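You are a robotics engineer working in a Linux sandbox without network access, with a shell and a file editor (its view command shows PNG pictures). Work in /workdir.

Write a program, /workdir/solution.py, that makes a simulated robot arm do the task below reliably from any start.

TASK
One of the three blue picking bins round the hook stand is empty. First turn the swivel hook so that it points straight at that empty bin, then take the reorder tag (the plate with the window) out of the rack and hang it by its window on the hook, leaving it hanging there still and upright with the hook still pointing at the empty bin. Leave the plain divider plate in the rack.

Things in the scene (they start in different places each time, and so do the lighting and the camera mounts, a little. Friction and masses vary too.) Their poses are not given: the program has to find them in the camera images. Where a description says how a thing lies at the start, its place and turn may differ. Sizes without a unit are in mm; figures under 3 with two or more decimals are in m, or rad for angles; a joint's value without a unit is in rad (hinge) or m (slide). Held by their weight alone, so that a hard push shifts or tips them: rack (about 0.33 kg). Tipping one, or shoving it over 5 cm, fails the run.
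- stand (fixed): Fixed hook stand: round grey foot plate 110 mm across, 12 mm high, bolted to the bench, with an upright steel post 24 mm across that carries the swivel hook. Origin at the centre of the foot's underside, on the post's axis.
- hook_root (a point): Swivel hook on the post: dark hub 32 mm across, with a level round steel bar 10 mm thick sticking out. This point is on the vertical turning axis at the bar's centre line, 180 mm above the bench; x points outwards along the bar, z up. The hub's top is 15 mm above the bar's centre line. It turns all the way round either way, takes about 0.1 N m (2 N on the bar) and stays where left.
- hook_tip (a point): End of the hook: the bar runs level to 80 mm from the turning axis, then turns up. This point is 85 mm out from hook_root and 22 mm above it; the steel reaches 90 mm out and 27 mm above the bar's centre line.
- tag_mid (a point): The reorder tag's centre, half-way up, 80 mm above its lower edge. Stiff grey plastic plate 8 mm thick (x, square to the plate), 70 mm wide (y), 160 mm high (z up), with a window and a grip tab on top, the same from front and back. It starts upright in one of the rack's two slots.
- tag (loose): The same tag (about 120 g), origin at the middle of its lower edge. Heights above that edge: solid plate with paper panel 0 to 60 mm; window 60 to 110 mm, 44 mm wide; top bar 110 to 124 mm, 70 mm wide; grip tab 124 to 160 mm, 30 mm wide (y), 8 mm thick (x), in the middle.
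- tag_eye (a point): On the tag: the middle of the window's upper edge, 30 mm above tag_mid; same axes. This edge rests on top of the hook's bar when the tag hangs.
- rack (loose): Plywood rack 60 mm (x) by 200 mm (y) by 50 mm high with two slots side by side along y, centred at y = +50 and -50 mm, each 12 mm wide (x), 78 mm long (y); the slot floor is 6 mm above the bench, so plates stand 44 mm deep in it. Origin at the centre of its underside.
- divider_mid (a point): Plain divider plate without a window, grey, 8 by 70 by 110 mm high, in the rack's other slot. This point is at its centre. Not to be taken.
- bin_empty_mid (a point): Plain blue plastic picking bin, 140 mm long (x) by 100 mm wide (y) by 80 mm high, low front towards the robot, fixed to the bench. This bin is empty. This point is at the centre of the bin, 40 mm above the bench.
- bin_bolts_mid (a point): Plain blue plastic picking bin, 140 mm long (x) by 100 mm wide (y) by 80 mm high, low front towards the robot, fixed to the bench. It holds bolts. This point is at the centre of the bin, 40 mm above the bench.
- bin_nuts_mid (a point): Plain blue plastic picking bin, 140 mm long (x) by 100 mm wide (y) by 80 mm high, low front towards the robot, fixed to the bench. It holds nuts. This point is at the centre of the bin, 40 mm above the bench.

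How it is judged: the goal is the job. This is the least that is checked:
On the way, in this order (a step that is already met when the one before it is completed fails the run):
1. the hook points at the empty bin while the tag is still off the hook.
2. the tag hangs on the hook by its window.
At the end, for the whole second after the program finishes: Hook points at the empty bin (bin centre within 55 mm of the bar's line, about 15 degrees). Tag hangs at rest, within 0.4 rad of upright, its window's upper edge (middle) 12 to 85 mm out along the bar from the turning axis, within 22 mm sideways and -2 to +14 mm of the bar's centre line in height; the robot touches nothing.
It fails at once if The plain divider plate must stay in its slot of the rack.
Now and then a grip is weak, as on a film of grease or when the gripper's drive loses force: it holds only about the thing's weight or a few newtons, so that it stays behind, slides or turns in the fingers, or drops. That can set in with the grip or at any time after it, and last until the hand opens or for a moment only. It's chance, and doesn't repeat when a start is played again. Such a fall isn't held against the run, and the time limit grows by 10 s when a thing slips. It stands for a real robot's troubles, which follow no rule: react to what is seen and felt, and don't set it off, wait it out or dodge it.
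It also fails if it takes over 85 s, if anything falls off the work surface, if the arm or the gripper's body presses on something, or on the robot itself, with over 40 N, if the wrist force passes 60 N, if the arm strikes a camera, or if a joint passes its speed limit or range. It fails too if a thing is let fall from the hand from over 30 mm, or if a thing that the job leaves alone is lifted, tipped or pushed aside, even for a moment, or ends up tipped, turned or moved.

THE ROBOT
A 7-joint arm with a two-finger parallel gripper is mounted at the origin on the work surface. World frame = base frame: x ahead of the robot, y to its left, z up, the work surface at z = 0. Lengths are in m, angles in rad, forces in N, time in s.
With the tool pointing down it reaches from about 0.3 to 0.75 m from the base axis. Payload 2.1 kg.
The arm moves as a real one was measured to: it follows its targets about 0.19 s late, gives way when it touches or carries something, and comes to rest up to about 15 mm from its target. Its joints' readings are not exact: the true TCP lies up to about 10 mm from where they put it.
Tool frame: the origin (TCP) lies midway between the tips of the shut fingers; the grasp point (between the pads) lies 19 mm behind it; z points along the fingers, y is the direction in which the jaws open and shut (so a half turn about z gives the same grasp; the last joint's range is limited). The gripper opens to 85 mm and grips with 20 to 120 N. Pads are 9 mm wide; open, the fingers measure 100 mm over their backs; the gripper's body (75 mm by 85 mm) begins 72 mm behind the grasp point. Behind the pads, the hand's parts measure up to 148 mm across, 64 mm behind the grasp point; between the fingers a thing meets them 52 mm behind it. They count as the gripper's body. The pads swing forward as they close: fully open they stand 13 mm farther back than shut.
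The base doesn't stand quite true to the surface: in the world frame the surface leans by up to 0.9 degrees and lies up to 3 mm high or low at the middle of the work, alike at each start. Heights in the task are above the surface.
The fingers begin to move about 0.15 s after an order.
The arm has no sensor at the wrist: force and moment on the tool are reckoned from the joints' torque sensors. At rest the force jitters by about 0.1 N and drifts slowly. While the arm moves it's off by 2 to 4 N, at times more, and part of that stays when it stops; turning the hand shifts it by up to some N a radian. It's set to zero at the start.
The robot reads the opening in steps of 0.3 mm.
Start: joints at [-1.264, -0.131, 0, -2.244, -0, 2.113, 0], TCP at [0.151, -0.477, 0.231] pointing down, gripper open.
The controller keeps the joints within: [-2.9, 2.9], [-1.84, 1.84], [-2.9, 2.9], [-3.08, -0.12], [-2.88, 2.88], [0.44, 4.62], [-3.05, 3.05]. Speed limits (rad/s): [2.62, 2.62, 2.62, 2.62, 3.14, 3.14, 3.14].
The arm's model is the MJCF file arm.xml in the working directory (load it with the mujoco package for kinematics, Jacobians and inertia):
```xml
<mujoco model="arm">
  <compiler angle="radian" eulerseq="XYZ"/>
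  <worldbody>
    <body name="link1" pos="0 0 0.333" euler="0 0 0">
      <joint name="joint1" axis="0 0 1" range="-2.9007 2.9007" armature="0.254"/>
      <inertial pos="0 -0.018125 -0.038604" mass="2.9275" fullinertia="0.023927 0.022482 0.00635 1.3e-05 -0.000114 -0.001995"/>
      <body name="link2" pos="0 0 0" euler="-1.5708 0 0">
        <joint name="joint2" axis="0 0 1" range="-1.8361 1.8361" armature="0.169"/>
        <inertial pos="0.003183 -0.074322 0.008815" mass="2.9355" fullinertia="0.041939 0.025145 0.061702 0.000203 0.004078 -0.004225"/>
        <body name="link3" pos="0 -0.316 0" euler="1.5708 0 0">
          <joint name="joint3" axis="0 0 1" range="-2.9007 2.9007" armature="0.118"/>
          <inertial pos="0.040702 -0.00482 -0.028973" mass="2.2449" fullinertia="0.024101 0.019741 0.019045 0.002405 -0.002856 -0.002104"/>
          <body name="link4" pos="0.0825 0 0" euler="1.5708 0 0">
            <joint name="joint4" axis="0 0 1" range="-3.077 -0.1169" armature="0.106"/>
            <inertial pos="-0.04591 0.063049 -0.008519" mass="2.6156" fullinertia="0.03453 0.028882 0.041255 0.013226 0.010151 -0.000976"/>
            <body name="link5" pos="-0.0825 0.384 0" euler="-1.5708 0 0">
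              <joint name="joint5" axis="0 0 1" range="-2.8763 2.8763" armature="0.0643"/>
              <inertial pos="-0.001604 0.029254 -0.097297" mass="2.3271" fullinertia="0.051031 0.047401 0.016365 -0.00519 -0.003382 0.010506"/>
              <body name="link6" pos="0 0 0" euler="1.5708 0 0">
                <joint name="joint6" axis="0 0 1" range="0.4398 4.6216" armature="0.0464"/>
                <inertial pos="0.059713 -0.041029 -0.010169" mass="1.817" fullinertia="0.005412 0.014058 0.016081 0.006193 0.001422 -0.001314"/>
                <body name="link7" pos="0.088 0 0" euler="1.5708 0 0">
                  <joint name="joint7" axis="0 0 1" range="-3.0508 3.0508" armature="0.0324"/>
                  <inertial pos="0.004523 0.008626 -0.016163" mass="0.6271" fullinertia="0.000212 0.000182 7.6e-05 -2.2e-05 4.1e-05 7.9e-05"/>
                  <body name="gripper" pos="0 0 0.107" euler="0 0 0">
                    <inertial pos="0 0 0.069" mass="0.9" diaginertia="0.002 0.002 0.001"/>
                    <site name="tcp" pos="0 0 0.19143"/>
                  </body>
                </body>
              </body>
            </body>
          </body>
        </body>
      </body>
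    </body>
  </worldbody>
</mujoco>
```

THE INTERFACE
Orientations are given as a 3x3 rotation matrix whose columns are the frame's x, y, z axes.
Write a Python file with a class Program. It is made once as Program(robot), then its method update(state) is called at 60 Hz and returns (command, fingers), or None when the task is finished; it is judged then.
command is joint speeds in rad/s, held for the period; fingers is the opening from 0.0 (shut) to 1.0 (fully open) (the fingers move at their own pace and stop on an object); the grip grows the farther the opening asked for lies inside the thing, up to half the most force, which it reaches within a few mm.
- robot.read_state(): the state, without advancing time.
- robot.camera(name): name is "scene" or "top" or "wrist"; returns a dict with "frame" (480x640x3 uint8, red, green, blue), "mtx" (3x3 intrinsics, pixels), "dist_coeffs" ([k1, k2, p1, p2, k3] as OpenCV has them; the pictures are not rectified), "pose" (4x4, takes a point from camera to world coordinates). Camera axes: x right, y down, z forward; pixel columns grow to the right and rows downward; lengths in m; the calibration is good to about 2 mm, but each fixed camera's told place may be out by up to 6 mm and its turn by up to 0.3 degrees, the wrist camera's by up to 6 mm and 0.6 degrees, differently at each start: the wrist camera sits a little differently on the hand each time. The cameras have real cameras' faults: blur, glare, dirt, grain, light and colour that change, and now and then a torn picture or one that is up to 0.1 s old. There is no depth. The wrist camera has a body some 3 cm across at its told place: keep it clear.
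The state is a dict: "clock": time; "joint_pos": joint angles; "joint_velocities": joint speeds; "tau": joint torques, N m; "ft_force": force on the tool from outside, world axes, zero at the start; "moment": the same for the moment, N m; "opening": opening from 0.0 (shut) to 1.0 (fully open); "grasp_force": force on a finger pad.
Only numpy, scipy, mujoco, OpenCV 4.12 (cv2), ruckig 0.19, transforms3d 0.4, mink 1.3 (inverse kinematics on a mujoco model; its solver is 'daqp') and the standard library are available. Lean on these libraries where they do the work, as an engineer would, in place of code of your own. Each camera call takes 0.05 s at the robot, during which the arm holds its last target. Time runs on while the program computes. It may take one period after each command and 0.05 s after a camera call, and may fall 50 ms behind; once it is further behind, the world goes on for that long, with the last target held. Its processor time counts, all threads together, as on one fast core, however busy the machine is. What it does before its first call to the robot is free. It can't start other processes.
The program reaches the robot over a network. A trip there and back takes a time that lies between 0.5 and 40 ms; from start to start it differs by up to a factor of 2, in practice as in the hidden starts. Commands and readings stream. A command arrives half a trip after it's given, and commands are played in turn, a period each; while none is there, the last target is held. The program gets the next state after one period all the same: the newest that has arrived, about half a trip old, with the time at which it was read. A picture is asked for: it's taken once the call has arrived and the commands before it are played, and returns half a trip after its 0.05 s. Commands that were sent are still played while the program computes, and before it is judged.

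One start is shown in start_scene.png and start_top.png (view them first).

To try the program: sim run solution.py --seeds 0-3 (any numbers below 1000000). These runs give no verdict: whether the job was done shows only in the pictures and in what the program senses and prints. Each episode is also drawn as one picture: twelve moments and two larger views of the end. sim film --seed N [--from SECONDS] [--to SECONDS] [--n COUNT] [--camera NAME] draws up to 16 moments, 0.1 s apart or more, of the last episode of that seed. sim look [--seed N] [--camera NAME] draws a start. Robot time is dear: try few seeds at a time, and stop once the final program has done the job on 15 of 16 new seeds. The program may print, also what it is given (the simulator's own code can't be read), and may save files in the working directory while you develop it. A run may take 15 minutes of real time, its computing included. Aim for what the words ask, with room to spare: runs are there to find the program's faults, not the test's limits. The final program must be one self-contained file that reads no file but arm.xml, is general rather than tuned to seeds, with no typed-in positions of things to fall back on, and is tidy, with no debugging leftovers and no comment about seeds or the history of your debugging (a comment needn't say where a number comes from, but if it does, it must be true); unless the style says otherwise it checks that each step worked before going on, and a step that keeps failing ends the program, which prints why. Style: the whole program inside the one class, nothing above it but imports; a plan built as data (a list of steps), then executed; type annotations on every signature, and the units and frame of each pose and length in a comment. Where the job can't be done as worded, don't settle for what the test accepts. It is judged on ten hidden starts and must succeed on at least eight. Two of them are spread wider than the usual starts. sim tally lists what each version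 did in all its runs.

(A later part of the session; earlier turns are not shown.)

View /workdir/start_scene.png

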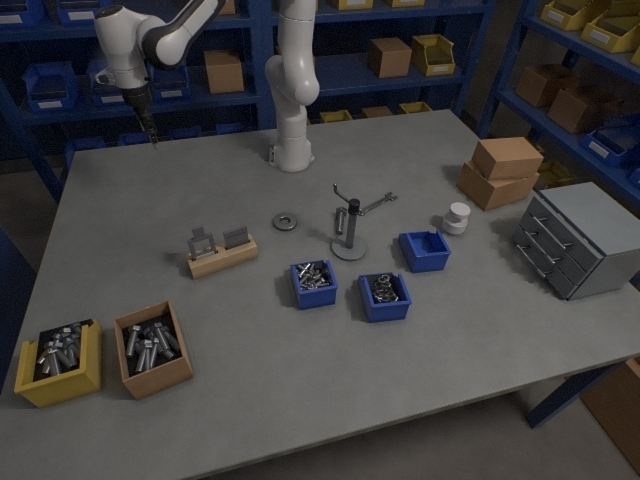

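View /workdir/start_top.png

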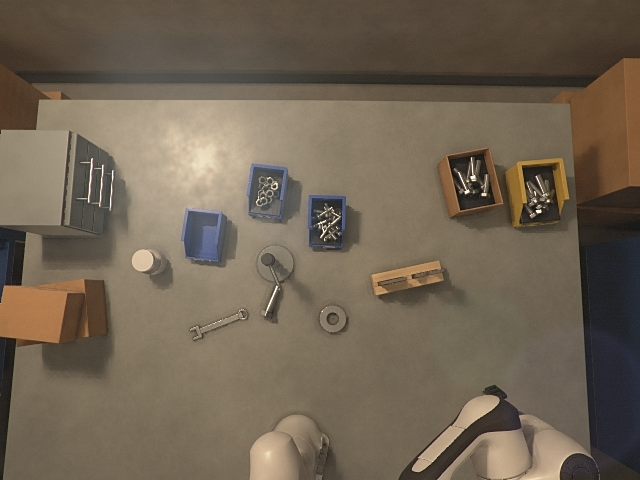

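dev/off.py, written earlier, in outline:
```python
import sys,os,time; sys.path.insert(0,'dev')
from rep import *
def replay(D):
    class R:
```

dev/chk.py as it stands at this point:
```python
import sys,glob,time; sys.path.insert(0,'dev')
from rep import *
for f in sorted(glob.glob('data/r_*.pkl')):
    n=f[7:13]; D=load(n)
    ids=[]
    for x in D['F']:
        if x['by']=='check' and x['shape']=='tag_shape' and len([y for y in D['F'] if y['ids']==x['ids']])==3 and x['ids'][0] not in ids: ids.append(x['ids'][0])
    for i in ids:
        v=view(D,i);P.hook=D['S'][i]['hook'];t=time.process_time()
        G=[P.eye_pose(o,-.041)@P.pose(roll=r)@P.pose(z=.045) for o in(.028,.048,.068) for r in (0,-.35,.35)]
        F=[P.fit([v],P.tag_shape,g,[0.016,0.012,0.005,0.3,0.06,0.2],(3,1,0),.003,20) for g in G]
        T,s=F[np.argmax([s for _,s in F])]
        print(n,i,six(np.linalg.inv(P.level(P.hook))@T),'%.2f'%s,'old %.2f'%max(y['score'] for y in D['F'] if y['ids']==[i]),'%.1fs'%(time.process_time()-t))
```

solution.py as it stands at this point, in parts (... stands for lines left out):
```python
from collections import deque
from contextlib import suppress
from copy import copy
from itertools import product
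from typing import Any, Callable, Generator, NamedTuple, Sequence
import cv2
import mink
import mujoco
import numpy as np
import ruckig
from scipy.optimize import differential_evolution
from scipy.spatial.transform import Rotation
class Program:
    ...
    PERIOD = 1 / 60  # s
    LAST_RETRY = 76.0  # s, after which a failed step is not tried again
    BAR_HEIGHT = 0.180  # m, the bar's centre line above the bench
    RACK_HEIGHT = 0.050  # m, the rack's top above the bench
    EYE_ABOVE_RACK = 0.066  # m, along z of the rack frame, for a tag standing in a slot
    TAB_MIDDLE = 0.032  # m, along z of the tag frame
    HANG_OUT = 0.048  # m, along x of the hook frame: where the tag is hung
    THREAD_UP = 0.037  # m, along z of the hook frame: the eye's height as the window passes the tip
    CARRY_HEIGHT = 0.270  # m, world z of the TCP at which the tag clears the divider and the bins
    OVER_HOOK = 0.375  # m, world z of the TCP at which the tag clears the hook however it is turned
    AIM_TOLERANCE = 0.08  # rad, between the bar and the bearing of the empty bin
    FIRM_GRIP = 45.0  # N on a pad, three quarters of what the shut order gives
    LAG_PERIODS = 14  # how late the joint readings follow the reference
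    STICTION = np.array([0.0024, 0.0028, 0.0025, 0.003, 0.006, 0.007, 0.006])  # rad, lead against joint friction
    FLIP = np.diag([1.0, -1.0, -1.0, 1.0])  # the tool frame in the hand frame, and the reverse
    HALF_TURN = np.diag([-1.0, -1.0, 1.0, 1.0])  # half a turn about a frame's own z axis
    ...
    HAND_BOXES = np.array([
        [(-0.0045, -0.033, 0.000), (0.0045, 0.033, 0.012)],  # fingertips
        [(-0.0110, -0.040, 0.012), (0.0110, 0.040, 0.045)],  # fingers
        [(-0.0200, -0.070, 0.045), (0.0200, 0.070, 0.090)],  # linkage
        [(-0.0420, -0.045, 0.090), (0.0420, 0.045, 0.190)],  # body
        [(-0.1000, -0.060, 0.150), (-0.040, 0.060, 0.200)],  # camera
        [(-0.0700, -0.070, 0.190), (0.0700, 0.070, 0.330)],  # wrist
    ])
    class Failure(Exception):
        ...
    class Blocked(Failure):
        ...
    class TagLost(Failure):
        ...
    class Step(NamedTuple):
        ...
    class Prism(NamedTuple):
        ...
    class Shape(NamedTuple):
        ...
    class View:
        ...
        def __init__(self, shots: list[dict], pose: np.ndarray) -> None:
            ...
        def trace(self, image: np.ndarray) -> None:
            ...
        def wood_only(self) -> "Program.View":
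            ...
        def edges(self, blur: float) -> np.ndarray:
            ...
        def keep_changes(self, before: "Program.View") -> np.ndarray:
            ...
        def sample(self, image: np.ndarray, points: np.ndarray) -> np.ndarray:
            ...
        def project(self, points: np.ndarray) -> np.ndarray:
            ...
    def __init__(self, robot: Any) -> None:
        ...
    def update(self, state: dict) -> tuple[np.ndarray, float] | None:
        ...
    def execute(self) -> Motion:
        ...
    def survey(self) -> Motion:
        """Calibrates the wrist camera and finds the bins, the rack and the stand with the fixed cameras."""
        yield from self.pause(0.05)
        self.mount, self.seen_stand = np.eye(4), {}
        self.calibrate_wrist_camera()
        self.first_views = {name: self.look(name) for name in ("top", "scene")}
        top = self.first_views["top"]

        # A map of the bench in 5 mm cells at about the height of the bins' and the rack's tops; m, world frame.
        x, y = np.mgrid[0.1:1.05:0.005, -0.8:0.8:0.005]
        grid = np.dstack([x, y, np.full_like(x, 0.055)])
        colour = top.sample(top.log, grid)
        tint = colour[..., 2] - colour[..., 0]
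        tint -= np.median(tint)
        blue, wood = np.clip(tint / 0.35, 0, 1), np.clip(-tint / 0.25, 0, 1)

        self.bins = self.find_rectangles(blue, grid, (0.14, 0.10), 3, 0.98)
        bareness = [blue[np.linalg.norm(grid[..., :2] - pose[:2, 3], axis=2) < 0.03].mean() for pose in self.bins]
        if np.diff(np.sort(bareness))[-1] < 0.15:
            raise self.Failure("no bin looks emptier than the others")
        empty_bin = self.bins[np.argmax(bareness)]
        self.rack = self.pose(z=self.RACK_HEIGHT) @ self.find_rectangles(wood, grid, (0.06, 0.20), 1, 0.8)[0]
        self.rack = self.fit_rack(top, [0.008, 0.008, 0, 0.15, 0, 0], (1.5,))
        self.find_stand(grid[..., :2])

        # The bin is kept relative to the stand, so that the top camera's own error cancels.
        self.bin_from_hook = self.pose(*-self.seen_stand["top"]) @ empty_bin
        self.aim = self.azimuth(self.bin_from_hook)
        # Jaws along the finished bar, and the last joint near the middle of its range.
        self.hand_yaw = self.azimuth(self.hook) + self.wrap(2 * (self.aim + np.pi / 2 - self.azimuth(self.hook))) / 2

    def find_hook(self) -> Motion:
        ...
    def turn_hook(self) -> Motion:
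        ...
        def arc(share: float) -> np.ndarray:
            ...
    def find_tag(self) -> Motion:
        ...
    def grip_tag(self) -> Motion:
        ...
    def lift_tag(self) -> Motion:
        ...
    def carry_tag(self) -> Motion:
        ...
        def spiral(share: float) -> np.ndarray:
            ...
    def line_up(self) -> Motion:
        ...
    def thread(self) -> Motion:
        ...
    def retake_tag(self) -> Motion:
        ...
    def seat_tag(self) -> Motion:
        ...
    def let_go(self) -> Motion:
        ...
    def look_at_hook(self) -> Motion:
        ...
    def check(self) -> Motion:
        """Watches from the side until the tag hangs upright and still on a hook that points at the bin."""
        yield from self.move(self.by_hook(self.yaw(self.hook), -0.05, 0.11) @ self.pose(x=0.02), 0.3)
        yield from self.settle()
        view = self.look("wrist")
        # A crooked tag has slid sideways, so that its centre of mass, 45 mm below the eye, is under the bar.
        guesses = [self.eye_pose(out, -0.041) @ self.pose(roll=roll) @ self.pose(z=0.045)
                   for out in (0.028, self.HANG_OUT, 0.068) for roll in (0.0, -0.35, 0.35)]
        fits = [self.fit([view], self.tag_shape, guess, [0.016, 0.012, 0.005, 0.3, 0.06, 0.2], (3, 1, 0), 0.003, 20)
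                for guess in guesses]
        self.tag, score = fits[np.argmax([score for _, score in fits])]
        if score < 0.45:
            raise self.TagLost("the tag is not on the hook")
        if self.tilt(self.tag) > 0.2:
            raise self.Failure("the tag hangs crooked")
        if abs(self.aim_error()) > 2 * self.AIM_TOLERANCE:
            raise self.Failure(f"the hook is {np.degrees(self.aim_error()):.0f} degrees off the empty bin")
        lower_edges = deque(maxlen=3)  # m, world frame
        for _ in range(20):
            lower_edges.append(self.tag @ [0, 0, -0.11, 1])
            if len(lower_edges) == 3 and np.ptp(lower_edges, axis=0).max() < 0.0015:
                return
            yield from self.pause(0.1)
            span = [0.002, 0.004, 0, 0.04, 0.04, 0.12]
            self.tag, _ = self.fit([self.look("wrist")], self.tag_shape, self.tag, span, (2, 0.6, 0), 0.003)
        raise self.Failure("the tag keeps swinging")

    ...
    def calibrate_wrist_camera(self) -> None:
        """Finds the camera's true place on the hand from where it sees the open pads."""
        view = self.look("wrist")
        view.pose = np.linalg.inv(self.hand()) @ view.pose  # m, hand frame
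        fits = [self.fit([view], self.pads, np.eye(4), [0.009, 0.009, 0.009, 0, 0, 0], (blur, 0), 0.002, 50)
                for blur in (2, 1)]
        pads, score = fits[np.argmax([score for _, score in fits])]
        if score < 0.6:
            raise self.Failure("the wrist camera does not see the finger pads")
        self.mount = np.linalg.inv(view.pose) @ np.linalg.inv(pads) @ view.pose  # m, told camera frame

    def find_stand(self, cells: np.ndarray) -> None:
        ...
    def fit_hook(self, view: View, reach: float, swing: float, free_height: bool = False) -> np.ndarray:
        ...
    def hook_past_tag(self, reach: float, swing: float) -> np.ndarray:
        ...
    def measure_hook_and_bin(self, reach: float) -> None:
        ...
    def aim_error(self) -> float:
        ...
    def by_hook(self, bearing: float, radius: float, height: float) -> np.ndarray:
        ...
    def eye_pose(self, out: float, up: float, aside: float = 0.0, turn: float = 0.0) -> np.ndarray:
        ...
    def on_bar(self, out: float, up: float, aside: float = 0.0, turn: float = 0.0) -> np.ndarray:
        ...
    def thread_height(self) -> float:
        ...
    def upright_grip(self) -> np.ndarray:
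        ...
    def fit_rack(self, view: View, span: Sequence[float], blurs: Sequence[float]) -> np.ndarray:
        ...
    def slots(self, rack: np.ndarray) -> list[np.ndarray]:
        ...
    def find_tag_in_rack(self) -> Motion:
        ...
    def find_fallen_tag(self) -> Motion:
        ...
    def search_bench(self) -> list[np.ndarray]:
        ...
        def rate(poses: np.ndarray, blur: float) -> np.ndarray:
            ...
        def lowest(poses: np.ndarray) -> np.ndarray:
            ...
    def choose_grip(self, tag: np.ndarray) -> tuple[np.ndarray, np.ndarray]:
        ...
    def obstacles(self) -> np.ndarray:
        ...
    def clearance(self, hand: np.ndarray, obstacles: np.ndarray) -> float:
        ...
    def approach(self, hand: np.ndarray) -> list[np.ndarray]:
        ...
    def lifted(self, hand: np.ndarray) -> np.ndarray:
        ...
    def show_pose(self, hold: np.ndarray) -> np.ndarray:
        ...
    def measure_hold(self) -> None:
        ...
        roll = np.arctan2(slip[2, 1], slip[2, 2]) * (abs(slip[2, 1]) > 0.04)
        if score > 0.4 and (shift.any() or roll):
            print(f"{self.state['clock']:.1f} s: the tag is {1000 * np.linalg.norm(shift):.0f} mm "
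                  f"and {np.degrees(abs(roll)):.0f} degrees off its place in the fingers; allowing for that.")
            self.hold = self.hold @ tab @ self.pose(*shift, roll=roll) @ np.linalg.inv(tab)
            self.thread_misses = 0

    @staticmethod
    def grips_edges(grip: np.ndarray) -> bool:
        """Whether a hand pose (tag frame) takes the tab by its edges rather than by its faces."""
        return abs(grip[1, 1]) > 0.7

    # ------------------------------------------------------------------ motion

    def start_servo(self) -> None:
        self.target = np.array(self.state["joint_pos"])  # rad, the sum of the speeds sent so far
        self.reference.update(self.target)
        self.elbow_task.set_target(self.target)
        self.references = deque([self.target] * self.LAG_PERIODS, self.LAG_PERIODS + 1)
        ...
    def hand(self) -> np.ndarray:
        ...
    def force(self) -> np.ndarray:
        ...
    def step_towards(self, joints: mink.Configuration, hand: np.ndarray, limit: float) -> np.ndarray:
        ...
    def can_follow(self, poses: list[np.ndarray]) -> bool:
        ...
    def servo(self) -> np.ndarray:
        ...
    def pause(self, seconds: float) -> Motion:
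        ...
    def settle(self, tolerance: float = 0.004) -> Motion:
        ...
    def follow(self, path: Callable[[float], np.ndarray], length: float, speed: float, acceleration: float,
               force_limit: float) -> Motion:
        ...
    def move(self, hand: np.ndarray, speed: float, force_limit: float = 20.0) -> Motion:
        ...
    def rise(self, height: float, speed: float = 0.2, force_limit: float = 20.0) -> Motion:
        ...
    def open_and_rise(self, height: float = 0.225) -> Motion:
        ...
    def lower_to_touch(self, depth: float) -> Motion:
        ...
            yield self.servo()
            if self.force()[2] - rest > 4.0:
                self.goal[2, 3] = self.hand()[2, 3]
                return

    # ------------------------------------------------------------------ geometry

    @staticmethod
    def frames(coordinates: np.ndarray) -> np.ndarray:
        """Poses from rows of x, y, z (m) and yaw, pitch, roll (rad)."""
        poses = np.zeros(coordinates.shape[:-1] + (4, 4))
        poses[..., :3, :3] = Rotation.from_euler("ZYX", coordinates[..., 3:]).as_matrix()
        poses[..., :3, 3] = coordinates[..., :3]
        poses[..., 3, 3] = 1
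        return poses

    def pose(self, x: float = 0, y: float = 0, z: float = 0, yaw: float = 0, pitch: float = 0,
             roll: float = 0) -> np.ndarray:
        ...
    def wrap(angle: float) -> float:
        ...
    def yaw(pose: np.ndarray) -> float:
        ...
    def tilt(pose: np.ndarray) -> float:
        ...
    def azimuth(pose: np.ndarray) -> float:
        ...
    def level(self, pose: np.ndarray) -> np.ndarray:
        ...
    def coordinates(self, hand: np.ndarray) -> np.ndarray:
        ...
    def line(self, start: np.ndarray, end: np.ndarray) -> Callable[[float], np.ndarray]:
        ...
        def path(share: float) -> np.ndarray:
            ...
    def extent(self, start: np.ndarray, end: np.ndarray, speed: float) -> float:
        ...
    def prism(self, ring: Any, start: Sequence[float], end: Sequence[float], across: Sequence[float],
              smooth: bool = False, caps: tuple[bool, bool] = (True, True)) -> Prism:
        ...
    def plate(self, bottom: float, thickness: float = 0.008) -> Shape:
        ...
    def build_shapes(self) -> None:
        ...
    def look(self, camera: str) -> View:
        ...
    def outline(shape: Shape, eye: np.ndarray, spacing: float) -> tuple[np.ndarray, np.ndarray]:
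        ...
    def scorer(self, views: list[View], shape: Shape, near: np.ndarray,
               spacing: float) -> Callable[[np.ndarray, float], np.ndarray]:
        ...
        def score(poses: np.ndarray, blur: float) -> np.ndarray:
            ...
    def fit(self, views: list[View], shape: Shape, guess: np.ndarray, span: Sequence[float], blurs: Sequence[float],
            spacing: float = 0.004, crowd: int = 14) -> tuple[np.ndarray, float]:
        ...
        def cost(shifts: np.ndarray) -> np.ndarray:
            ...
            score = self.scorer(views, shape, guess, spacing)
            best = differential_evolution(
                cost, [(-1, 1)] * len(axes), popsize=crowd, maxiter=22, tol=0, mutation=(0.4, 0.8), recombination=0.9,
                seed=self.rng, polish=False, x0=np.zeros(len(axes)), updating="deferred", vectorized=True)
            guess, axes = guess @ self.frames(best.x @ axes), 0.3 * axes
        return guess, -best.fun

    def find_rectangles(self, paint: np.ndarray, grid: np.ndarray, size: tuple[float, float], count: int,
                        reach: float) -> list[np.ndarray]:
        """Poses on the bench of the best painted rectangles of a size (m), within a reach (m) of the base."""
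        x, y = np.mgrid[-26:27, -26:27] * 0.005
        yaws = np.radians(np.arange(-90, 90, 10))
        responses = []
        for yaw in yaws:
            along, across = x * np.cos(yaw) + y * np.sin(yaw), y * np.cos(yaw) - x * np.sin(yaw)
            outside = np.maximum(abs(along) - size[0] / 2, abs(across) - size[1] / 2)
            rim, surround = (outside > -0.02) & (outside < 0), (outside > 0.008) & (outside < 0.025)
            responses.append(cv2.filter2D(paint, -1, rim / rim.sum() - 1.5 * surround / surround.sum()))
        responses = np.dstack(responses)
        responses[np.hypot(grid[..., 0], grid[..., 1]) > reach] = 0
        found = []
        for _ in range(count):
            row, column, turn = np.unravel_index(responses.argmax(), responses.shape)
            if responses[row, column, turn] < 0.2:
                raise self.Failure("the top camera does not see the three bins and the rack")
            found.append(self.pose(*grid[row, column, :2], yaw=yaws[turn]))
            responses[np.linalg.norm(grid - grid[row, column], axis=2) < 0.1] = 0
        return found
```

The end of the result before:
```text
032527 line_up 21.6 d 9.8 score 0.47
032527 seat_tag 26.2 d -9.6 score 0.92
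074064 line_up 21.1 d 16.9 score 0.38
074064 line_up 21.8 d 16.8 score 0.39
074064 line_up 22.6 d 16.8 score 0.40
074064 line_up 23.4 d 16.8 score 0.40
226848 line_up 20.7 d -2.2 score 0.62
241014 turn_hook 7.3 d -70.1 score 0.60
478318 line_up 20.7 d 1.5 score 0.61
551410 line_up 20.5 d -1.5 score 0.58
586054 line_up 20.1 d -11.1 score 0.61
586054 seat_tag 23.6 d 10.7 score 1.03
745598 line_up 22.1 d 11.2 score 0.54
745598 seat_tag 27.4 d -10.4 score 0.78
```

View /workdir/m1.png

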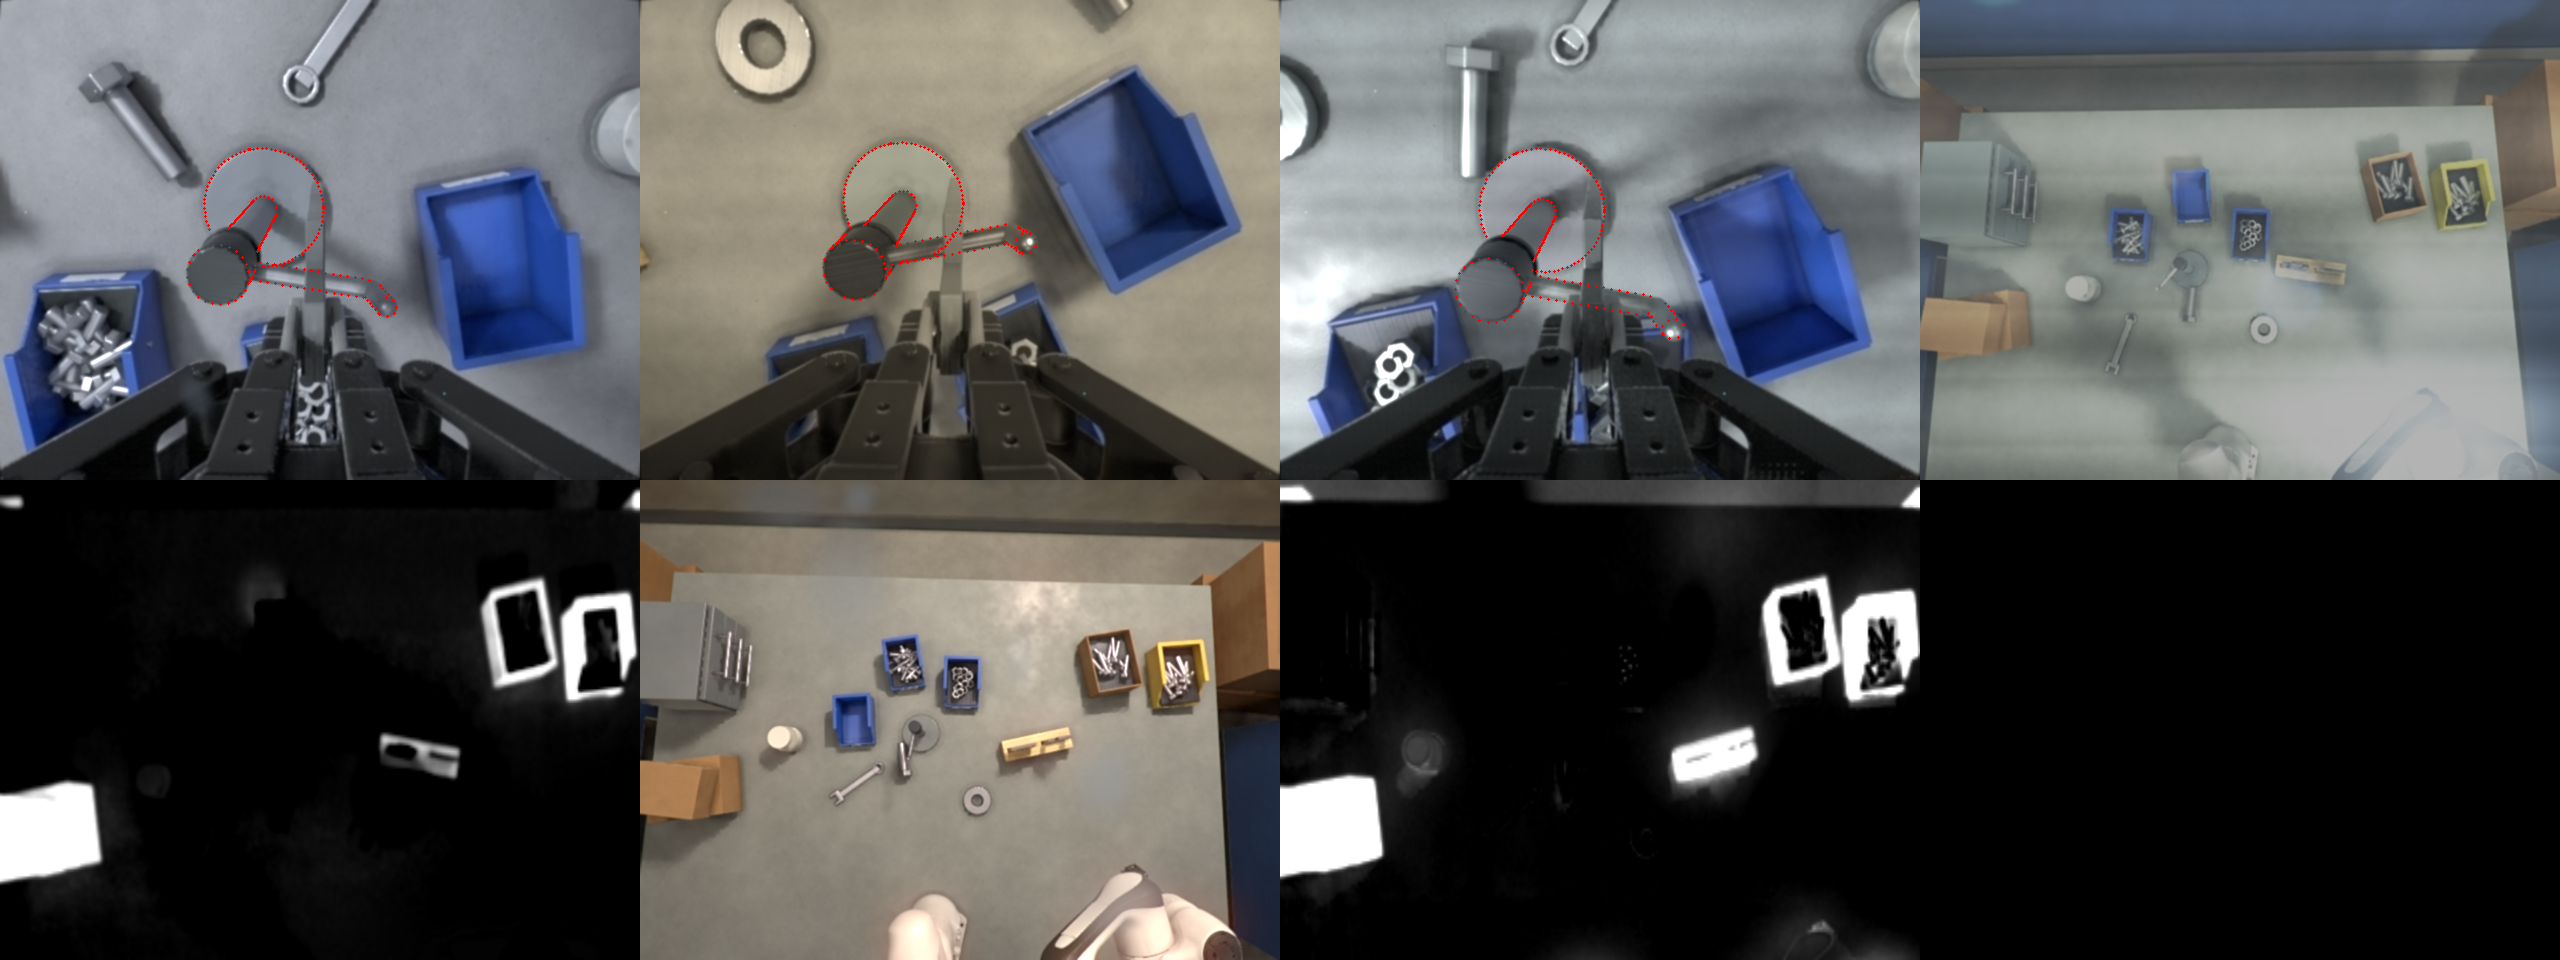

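```bash
cd /workdir && cat > dev/ed.py <<'E'
s=open('solution.py').read()
def rep(a,b,n=1):
    global s
    assert s.count(a)==n,(s.count(a),a)
    s=s.replace(a,b)
rep('''        bareness = [''','''        racks = self.find_rectangles(wood, grid, (0.06, 0.20), 3, 0.8)
        if len(self.bins) < 3 or not racks:
            raise self.Failure("the top camera does not see the three bins and the rack")
        bareness = [''')
rep('''        self.rack = self.pose(z=self.RACK_HEIGHT) @ self.find_rectangles(wood, grid, (0.06, 0.20), 1, 0.8)[0]
        self.rack = self.fit_rack(top, [0.008, 0.008, 0, 0.15, 0, 0], (1.5,))
''','''        # Cardboard has the rack's colour, so the outline decides.
        self.rack, _ = self.best_of([self.fit([top], self.rack_shape, self.pose(z=self.RACK_HEIGHT) @ pose,
                                              [0.008, 0.008, 0, 0.15, 0, 0], (1.5, 0), 0.006, 25) for pose in racks])
        self.rack = self.fit_rack(top, [0.008, 0.008, 0, 0.15, 0, 0], (1.5,))
''')
rep('''        """Poses on the bench of the best painted rectangles of a size (m), within a reach (m) of the base."""''','''        """Poses on the bench of up to count painted rectangles of a size (m), within a reach (m) of the base."""''')
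rep('''            if responses[row, column, turn] < 0.2:
                raise self.Failure("the top camera does not see the three bins and the rack")
''','''            if responses[row, column, turn] < 0.12:
                break
''')
rep("fits[np.argmax([score for _, score in fits])]","self.best_of(fits)",3)
rep('''    def find_rectangles(self''','''    @staticmethod
    def best_of(fits: list[tuple[np.ndarray, float]]) -> tuple[np.ndarray, float]:
        """The pose and score of the best of several fits."""
        return fits[np.argmax([score for _, score in fits])]

    def find_rectangles(self''')
open('solution.py','w').write(s)
E
python dev/ed.py; awk 'length>120{print FILENAME": "FNR": "length}' solution.py
cat > dev/m3.py <<'E'
import sys,glob; sys.path.insert(0,'dev')
from off import *
b=Program.best_of
for f in sorted(glob.glob('data/r_*.pkl')):
    n=f[7:13]; D=load(n);log=[]
    Program.best_of=staticmethod(lambda F:(log.append([round(float(s),2) for _,s in F]),b(F))[1])
    t=time.process_time();Q=replay(D)
    old=[s['rack'] for s in D['S'] if s.get('rack') is not None]
    print(n,log[1],(1000*(Q.rack-old[0])[:2,3]).round() if old else '','%.1f'%(time.process_time()-t),end=' | ')
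E
OMP_NUM_THREADS=1 timeout 900 python dev/m3.py
```

```text
032527 [1.39, 0.56, 0.33] [ 0. -0.] 0.6 | 074064 [1.35, 0.51, 0.23] [ 0. -0.] 0.6 | 132238 [1.39, 0.38, 0.58] [ 0. -0.] 0.6 | 147751 [1.29, 0.46, 0.66] [-0. -0.] 0.6 | 224075 [1.28, 0.57, 0.52] [ 0. -0.] 0.6 | 226848 [1.29, 0.65, 0.58] [0. 0.] 0.6 | 241014 [1.23, 0.45, 0.54] [ 0. -3.] 0.6 | 349324 [1.27, 0.55, 0.49] [-0. -0.] 0.6 | 374332 [1.39, 0.55, 0.61] [0. 0.] 0.6 | 449850 [1.49, 0.53, 0.44] [0. 0.] 0.6 | 460580 [1.21, 0.57, 0.52] [-2. -5.] 0.6 | 478318 [1.43, 0.71, 0.65] [-0.  0.] 0.6 | 494044 [1.16, 0.38, 0.42] [-4. -1.] 0.6 | 498884 [0.85, 0.62, 0.32] [-2. -2.] 0.6 | 536425 [1.29, 0.47, 0.52] [ 0. -0.] 0.6 | 551410 [1.04, 0.39, 0.41] [-0.  0.] 0.6 | 586054 [1.2, 0.52, 0.46] [ 0. -0.] 0.6 | 745598 [1.24, 0.46, 0.62] [ 3. -4.] 0.6 | 780814 [1.5, 0.45, 0.68] [ 0. -1.] 0.6 | 791180 [1.46, 0.52, 0.6] [-1. -4.] 0.6 | 830746 [1.37, 0.32, 0.61] [0. 0.] 0.6 | 858568 [1.36, 0.46, 0.61] [-0. -0.] 0.6 | 883452 [1.12, 0.42, 0.47] [0. 0.] 0.6 | 889001 [1.39, 0.46, 0.61] [ 0. -0.] 0.6 | 898911 [1.34, 0.56, 0.21] [ 2. -2.] 0.5 | 904984 [1.24, 0.43, 0.53] [-0.  0.] 0.6 | 937535 [1.46, 0.36, 0.75] [2. 1.] 0.5 | 967271 [1.28, 0.45, 0.6] [ 0. -0.] 0.6 | 968651 [1.39, 0.58, 0.71] [-0. -0.] 0.6 | 968874 [1.21, 0.32, 0.46] [ 0. -0.] 0.6 | 983792 [1.21, 0.5, 0.57] [ 0. -7.] 0.6 | 988151 [1.33, 0.48, 0.54] [ 0. -0.] 0.6 |
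```

```bash
cd /workdir && cat > dev/ed.py <<'E'
s=open('solution.py').read()
def rep(a,b,n=1):
    global s
    assert s.count(a)==n,(s.count(a),a)
    s=s.replace(a,b)
rep('''        self.bins = self.find_rectangles(blue, grid, (0.14, 0.10), 3, 0.98)
''','''        self.bins = [pose for pose, _ in self.find_rectangles(blue, grid, (0.14, 0.10), 3, 0.98)]
''')
rep('''        # Cardboard has the rack's colour, so the outline decides.
        self.rack, _ = self.best_of([self.fit([top], self.rack_shape, self.pose(z=self.RACK_HEIGHT) @ pose,
                                              [0.008, 0.008, 0, 0.15, 0, 0], (1.5, 0), 0.006, 25) for pose in racks])
        self.rack = self.fit_rack(top, [0.008, 0.008, 0, 0.15, 0, 0], (1.5,))
''','''
        # Cardboard has the rack's colour, so the outline counts as well.
        span, fits = [0.008, 0.008, 0, 0.15, 0, 0], []
        for pose, colour_score in racks:
            guess = self.pose(z=self.RACK_HEIGHT) @ pose
            rack, score = self.fit([top], self.rack_shape, guess, span, (1.5, 0), 0.006, 25)
            fits.append((rack, score + colour_score))
        self.rack, _ = self.best_of(fits)
        self.rack = self.fit_rack(top, span, (1.5,))
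''')
rep('''reach: float) -> list[np.ndarray]:
        """Poses on the bench of up to count painted rectangles of a size (m), within a reach (m) of the base."""''','''reach: float) -> list[tuple[np.ndarray, float]]:
        """Poses and scores of up to count painted rectangles of a size (m), within a reach (m) of the base."""''')
rep('''found.append(self.pose(*grid[row, column, :2], yaw=yaws[turn]))''','''found.append((self.pose(*grid[row, column, :2], yaw=yaws[turn]), responses[row, column, turn]))''')
open('solution.py','w').write(s)
E
python dev/ed.py; awk 'length>120{print FILENAME": "FNR": "length}' solution.py; OMP_NUM_THREADS=1 timeout 900 python dev/m3.py | tr '|' '\n' | sort -k2 | head -5; md5sum solution.py; sim run solution.py --seeds 100-103
```

```text
 
 494044 [1.56, 0.71, 0.63] [-4. -1.] 0.6 
 498884 [1.73, 0.98, 0.65] [-2. -2.] 0.6 
 586054 [1.92, 0.88, 0.74] [ 0. -0.] 0.6 
 074064 [1.94, 0.87, 0.46] [ 0. -0.] 0.6 
0e5c8e54a73a7925030d9b51084b0e07  solution.py
seed 100: ran (33.57 s, 2.12 s of it while the program computed)
  peaks (forces smoothed over 0.04 s; joint_speed as a share of its limit): {'wrist_N': 5.03, 'joint_speed': 0.45}
  printed:
    Done: the tag hangs still; the hook is 3.0 degrees off the bin.
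seed 101: ran (33.15 s, 2.11 s of it while the program computed)
  peaks (forces smoothed over 0.04 s; joint_speed as a share of its limit): {'wrist_N': 4.89, 'joint_speed': 0.42}
  printed:
    Done: the tag hangs still; the hook is 1.3 degrees off the bin.
seed 102: ran (40.12 s, 2.33 s of it while the program computed)
  peaks (forces smoothed over 0.04 s; joint_speed as a share of its limit): {'wrist_N': 4.21, 'joint_speed': 0.39}
  printed:
    17.3 s, lift tag: the grip has gone weak.
    Done: the tag hangs still; the hook is 4.4 degrees off the bin.
seed 103: ran (33.28 s, 2.18 s of it while the program computed)
  peaks (forces smoothed over 0.04 s; joint_speed as a share of its limit): {'wrist_N': 3.37, 'joint_speed': 0.41}
  printed:
    Done: the tag hangs still; the hook is 4.4 degrees off the bin.
seed 100 drawn, picture: /workdir/pics/film_57_100.png
seed 101 drawn, picture: /workdir/pics/film_57_101.png
seed 102 drawn, picture: /workdir/pics/film_57_102.png
seed 103 drawn, picture: /workdir/pics/film_57_103.png
4 run
```

```bash
cd /workdir && cat > dev/ends.py <<'E'
import sys,cv2,numpy as np,glob
ims=[]
for s in sys.argv[1:]:
    f=sorted(glob.glob(f'pics/film_*_{s}.png'))[-1];im=cv2.imread(f)
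    sc=cv2.resize(im[450:675,900:1200][30:190,70:283],(600,450),interpolation=cv2.INTER_CUBIC)
    a=np.hstack([im[675:,:600],sc]);cv2.putText(a,s,(500,40),0,1.2,(0,255,255),2);ims.append(cv2.resize(a,(960,360),interpolation=cv2.INTER_AREA))
while len(ims)%2: ims.append(ims[0]*0)
cv2.imwrite('m1.png',np.vstack([np.hstack(ims[i:i+2]) for i in range(0,len(ims),2)]))
E
python dev/ends.py 100 101 102 103
```

View /workdir/m1.png

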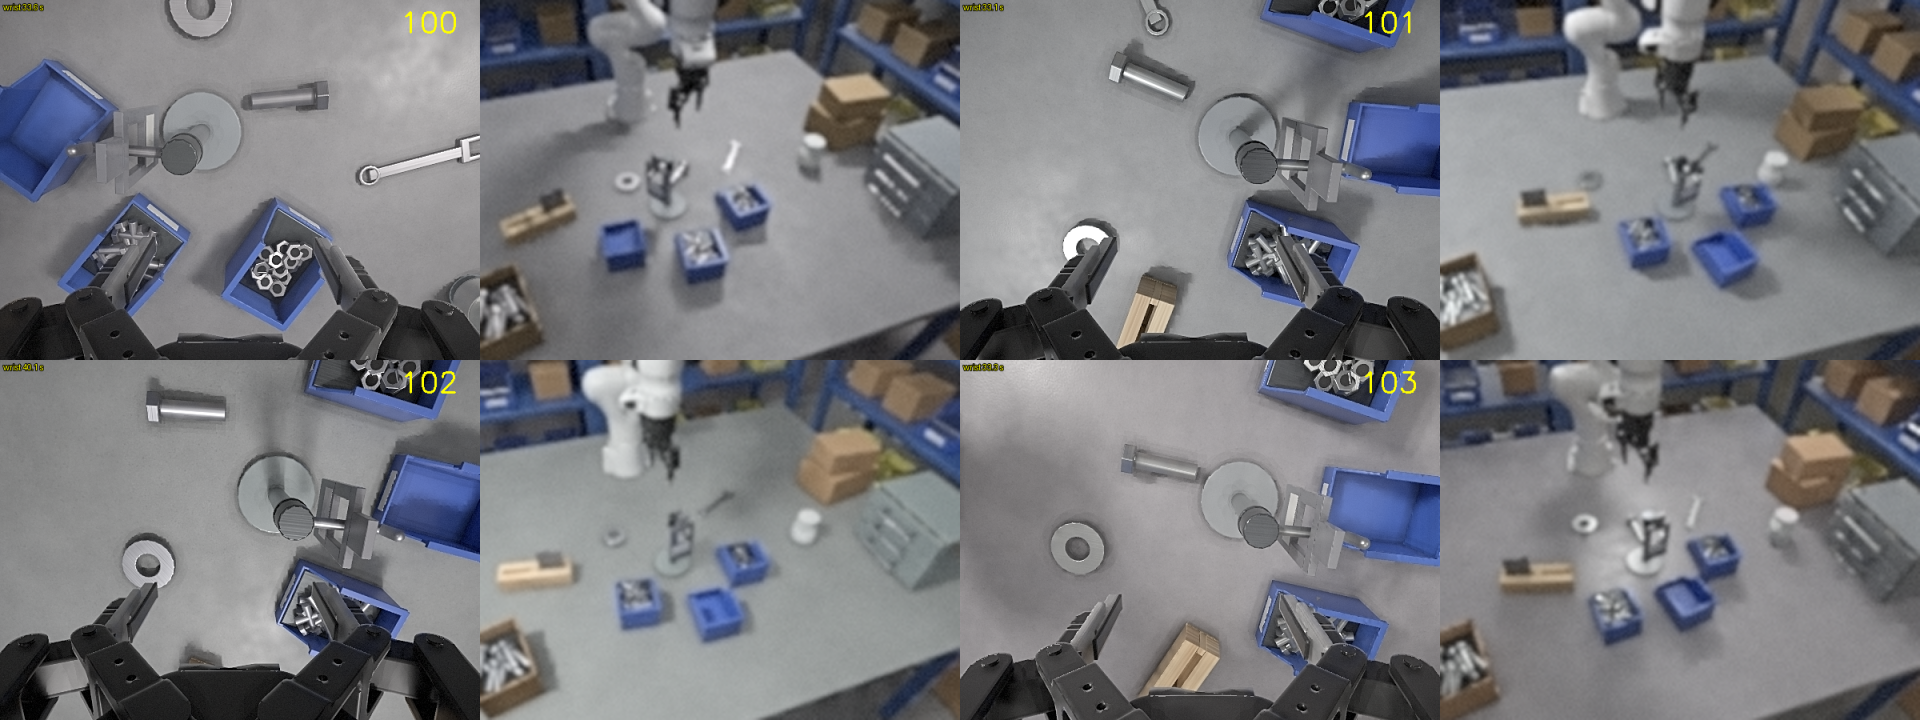

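```bash
cd /workdir && sim run solution.py --seeds 104-109 | grep -v drawn; python dev/ends.py 104 105 106 107 108 109
```

View /workdir/m1.png

```text
seed 104: ran (35.45 s, 2.1 s of it while the program computed)
  peaks (forces smoothed over 0.04 s; joint_speed as a share of its limit): {'wrist_N': 5.57, 'joint_speed': 0.41}
  printed:
    Done: the tag hangs still; the hook is 0.3 degrees off the bin.
seed 105: ran (34.03 s, 2.12 s of it while the program computed)
  peaks (forces smoothed over 0.04 s; joint_speed as a share of its limit): {'wrist_N': 5.41, 'joint_speed': 0.42}
  printed:
    Done: the tag hangs still; the hook is 1.4 degrees off the bin.
seed 106: ran (35.44 s, 2.17 s of it while the program computed)
  peaks (forces smoothed over 0.04 s; joint_speed as a share of its limit): {'wrist_N': 3.48, 'joint_speed': 0.43}
  printed:
    Done: the tag hangs still; the hook is 0.3 degrees off the bin.
seed 107: ran (35.01 s, 2.15 s of it while the program computed)
  peaks (forces smoothed over 0.04 s; joint_speed as a share of its limit): {'wrist_N': 4.43, 'joint_speed': 0.43}
  printed:
    Done: the tag hangs still; the hook is 0.2 degrees off the bin.
seed 108: ran (33.51 s, 1.87 s of it while the program computed)
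  peaks (forces smoothed over 0.04 s; joint_speed as a share of its limit): {'wrist_N': 3.63, 'joint_speed': 0.44}
  printed:
    Done: the tag hangs still; the hook is 1.8 degrees off the bin.
seed 109: ran (35.97 s, 1.89 s of it while the program computed)
  peaks (forces smoothed over 0.04 s; joint_speed as a share of its limit): {'wrist_N': 3.88, 'joint_speed': 0.42}
  printed:
    Done: the tag hangs still; the hook is 1.0 degrees off the bin.
6 run
```

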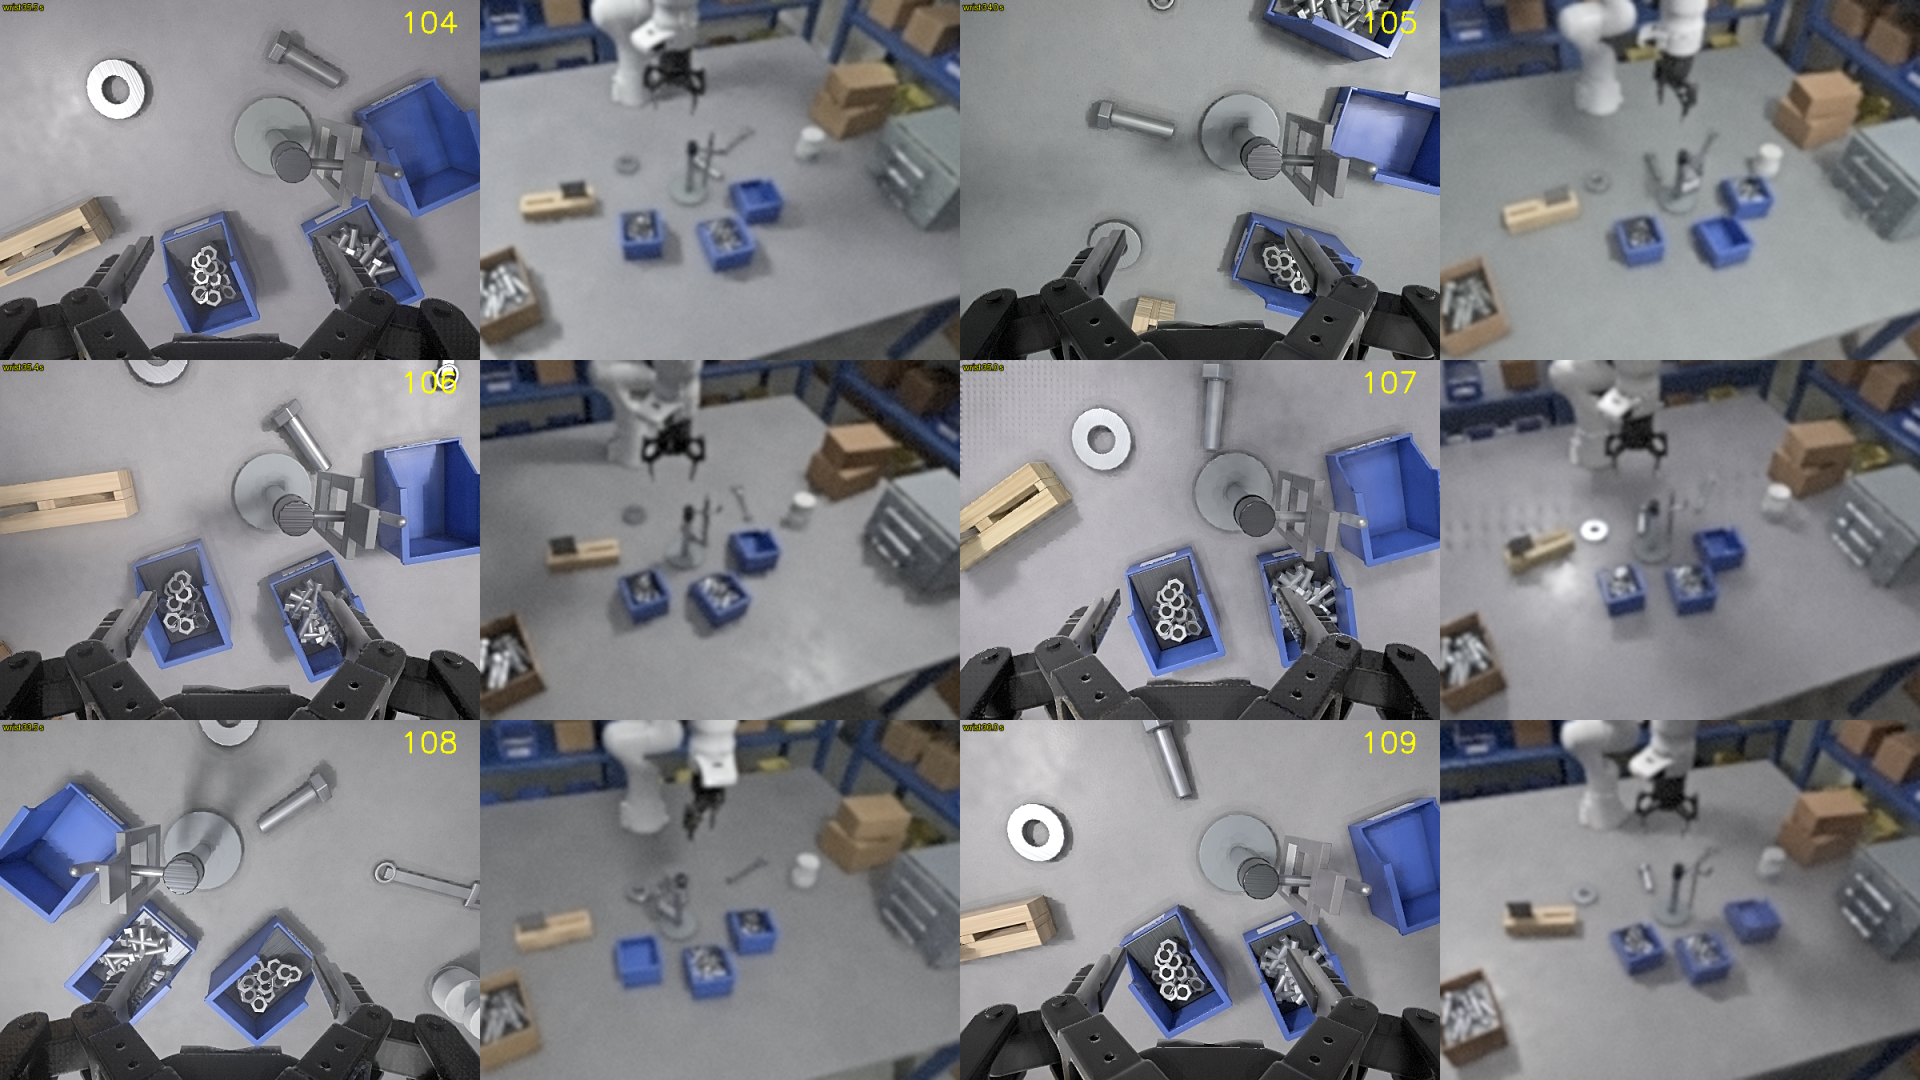

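```bash
cd /workdir && sim run solution.py --seeds 110-115 | grep -v drawn; python dev/ends.py 110 111 112 113 114 115; sim tally; md5sum solution.py
```

View /workdir/m1.png

```text
seed 110: ran (34.67 s, 2.22 s of it while the program computed)
  peaks (forces smoothed over 0.04 s; joint_speed as a share of its limit): {'wrist_N': 4.22, 'joint_speed': 0.44}
  printed:
    Done: the tag hangs still; the hook is 0.8 degrees off the bin.
seed 111: ran (39.25 s, 2.31 s of it while the program computed)
  peaks (forces smoothed over 0.04 s; joint_speed as a share of its limit): {'wrist_N': 4.77, 'joint_speed': 0.43}
  printed:
    17.1 s, lift tag: the grip has gone weak.
    Done: the tag hangs still; the hook is 0.9 degrees off the bin.
seed 112: ran (34.63 s, 2.18 s of it while the program computed)
  peaks (forces smoothed over 0.04 s; joint_speed as a share of its limit): {'wrist_N': 5.77, 'joint_speed': 0.45}
  printed:
    Done: the tag hangs still; the hook is 0.5 degrees off the bin.
seed 113: ran (33.89 s, 2.1 s of it while the program computed)
  peaks (forces smoothed over 0.04 s; joint_speed as a share of its limit): {'wrist_N': 4.53, 'joint_speed': 0.4}
  printed:
    Done: the tag hangs still; the hook is 0.6 degrees off the bin.
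seed 114: ran (34.6 s, 2.02 s of it while the program computed)
  peaks (forces smoothed over 0.04 s; joint_speed as a share of its limit): {'wrist_N': 5.02, 'joint_speed': 0.44}
  printed:
    10.7 s, turn hook: the hook is 5 degrees off the empty bin.
    Done: the tag hangs still; the hook is 3.9 degrees off the bin.
seed 115: ran (34.28 s, 1.98 s of it while the program computed)
  peaks (forces smoothed over 0.04 s; joint_speed as a share of its limit): {'wrist_N': 5.53, 'joint_speed': 0.43}
  printed:
    Done: the tag hangs still; the hook is 0.3 degrees off the bin.
6 run
versions 1-3: 14 runs
version 4, dev/logged.py: 2 runs, on seeds 0-1; peak wrist force 5 N, highest fall 1 mm, largest shift of a thing to be left alone 28 mm
version 5, dev/logged.py: 1 runs, on seeds 1; peak wrist force 8 N, highest fall 1 mm, largest shift of a thing to be left alone 28 mm
version 6, dev/logged.py: 4 runs, on seeds 2-5; peak wrist force 11 N, highest fall 0 mm, largest shift of a thing to be left alone 2 mm
version 7, dev/logged.py: 6 runs, on seeds 4-9; peak wrist force 15 N, highest fall 93 mm, largest shift of a thing to be left alone 2 mm
version 8, dev/logged.py: 4 runs, on seeds 9-12; peak wrist force 40 N, highest fall 28 mm, largest shift of a thing to be left alone 0 mm
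version 9, dev/logged.py: 2 runs, on seeds 9-10; peak wrist force 5 N, highest fall 0 mm, largest shift of a thing to be left alone 1 mm
version 10, dev/logged.py: 4 runs, on seeds 13-16; peak wrist force 22 N, highest fall 101 mm, largest shift of a thing to be left alone 1 mm
version 11, dev/logged.py: 10 runs, on seeds 17-26; peak wrist force 5 N, highest fall 2 mm, largest shift of a thing to be left alone 2 mm
version 12, dev/logged.py: 3 runs, on seeds 27-29; peak wrist force 4 N, highest fall 75 mm, largest shift of a thing to be left alone 1 mm
version 13, dev/logged.py: 2 runs, on seeds 30-31; peak wrist force 5 N, highest fall 16 mm, largest shift of a thing to be left alone 1 mm
version 14, dev/logged.py: 1 runs, on seeds 32; peak wrist force 5 N, highest fall 0 mm, largest shift of a thing to be left alone 1 mm
version 15, solution.py as it stands: 16 runs, on seeds 100-115; peak wrist force 6 N, highest fall 0 mm, largest shift of a thing to be left alone 3 mm
0e5c8e54a73a7925030d9b51084b0e07  solution.py
```

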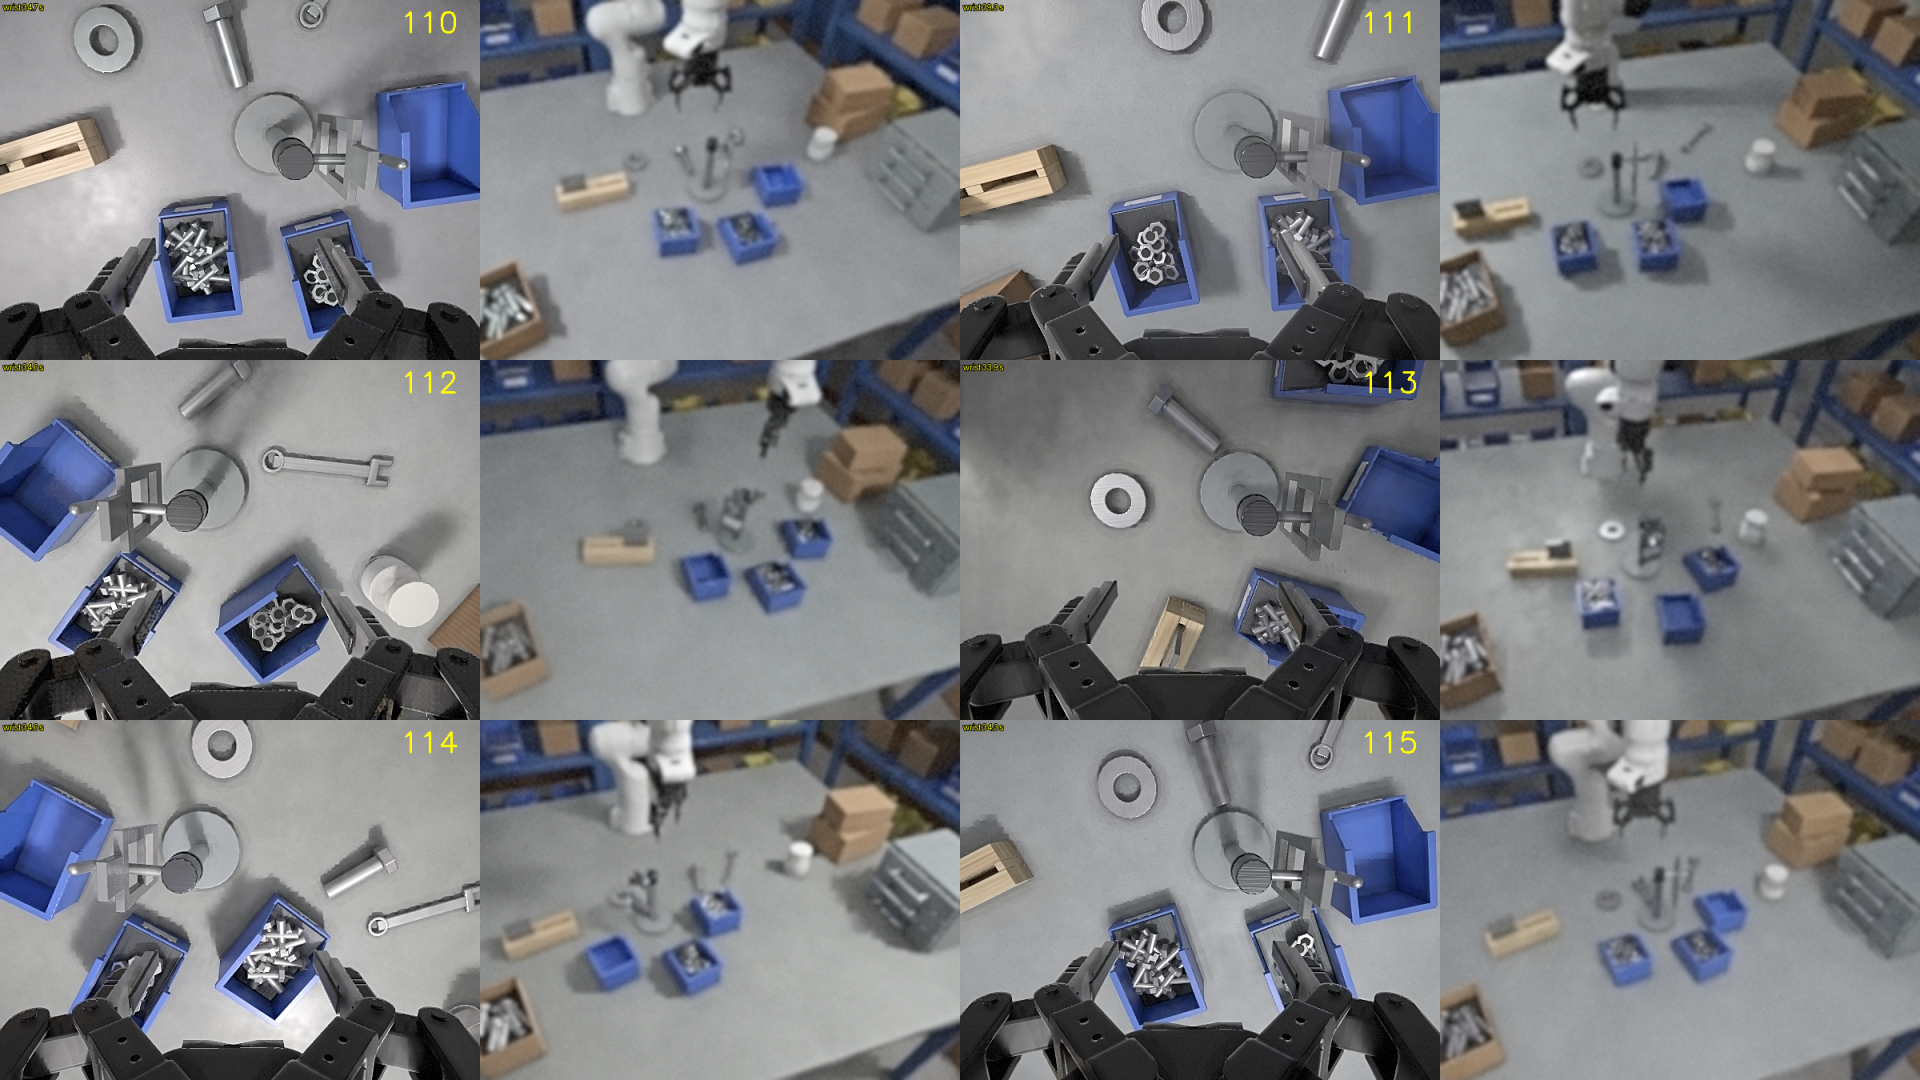

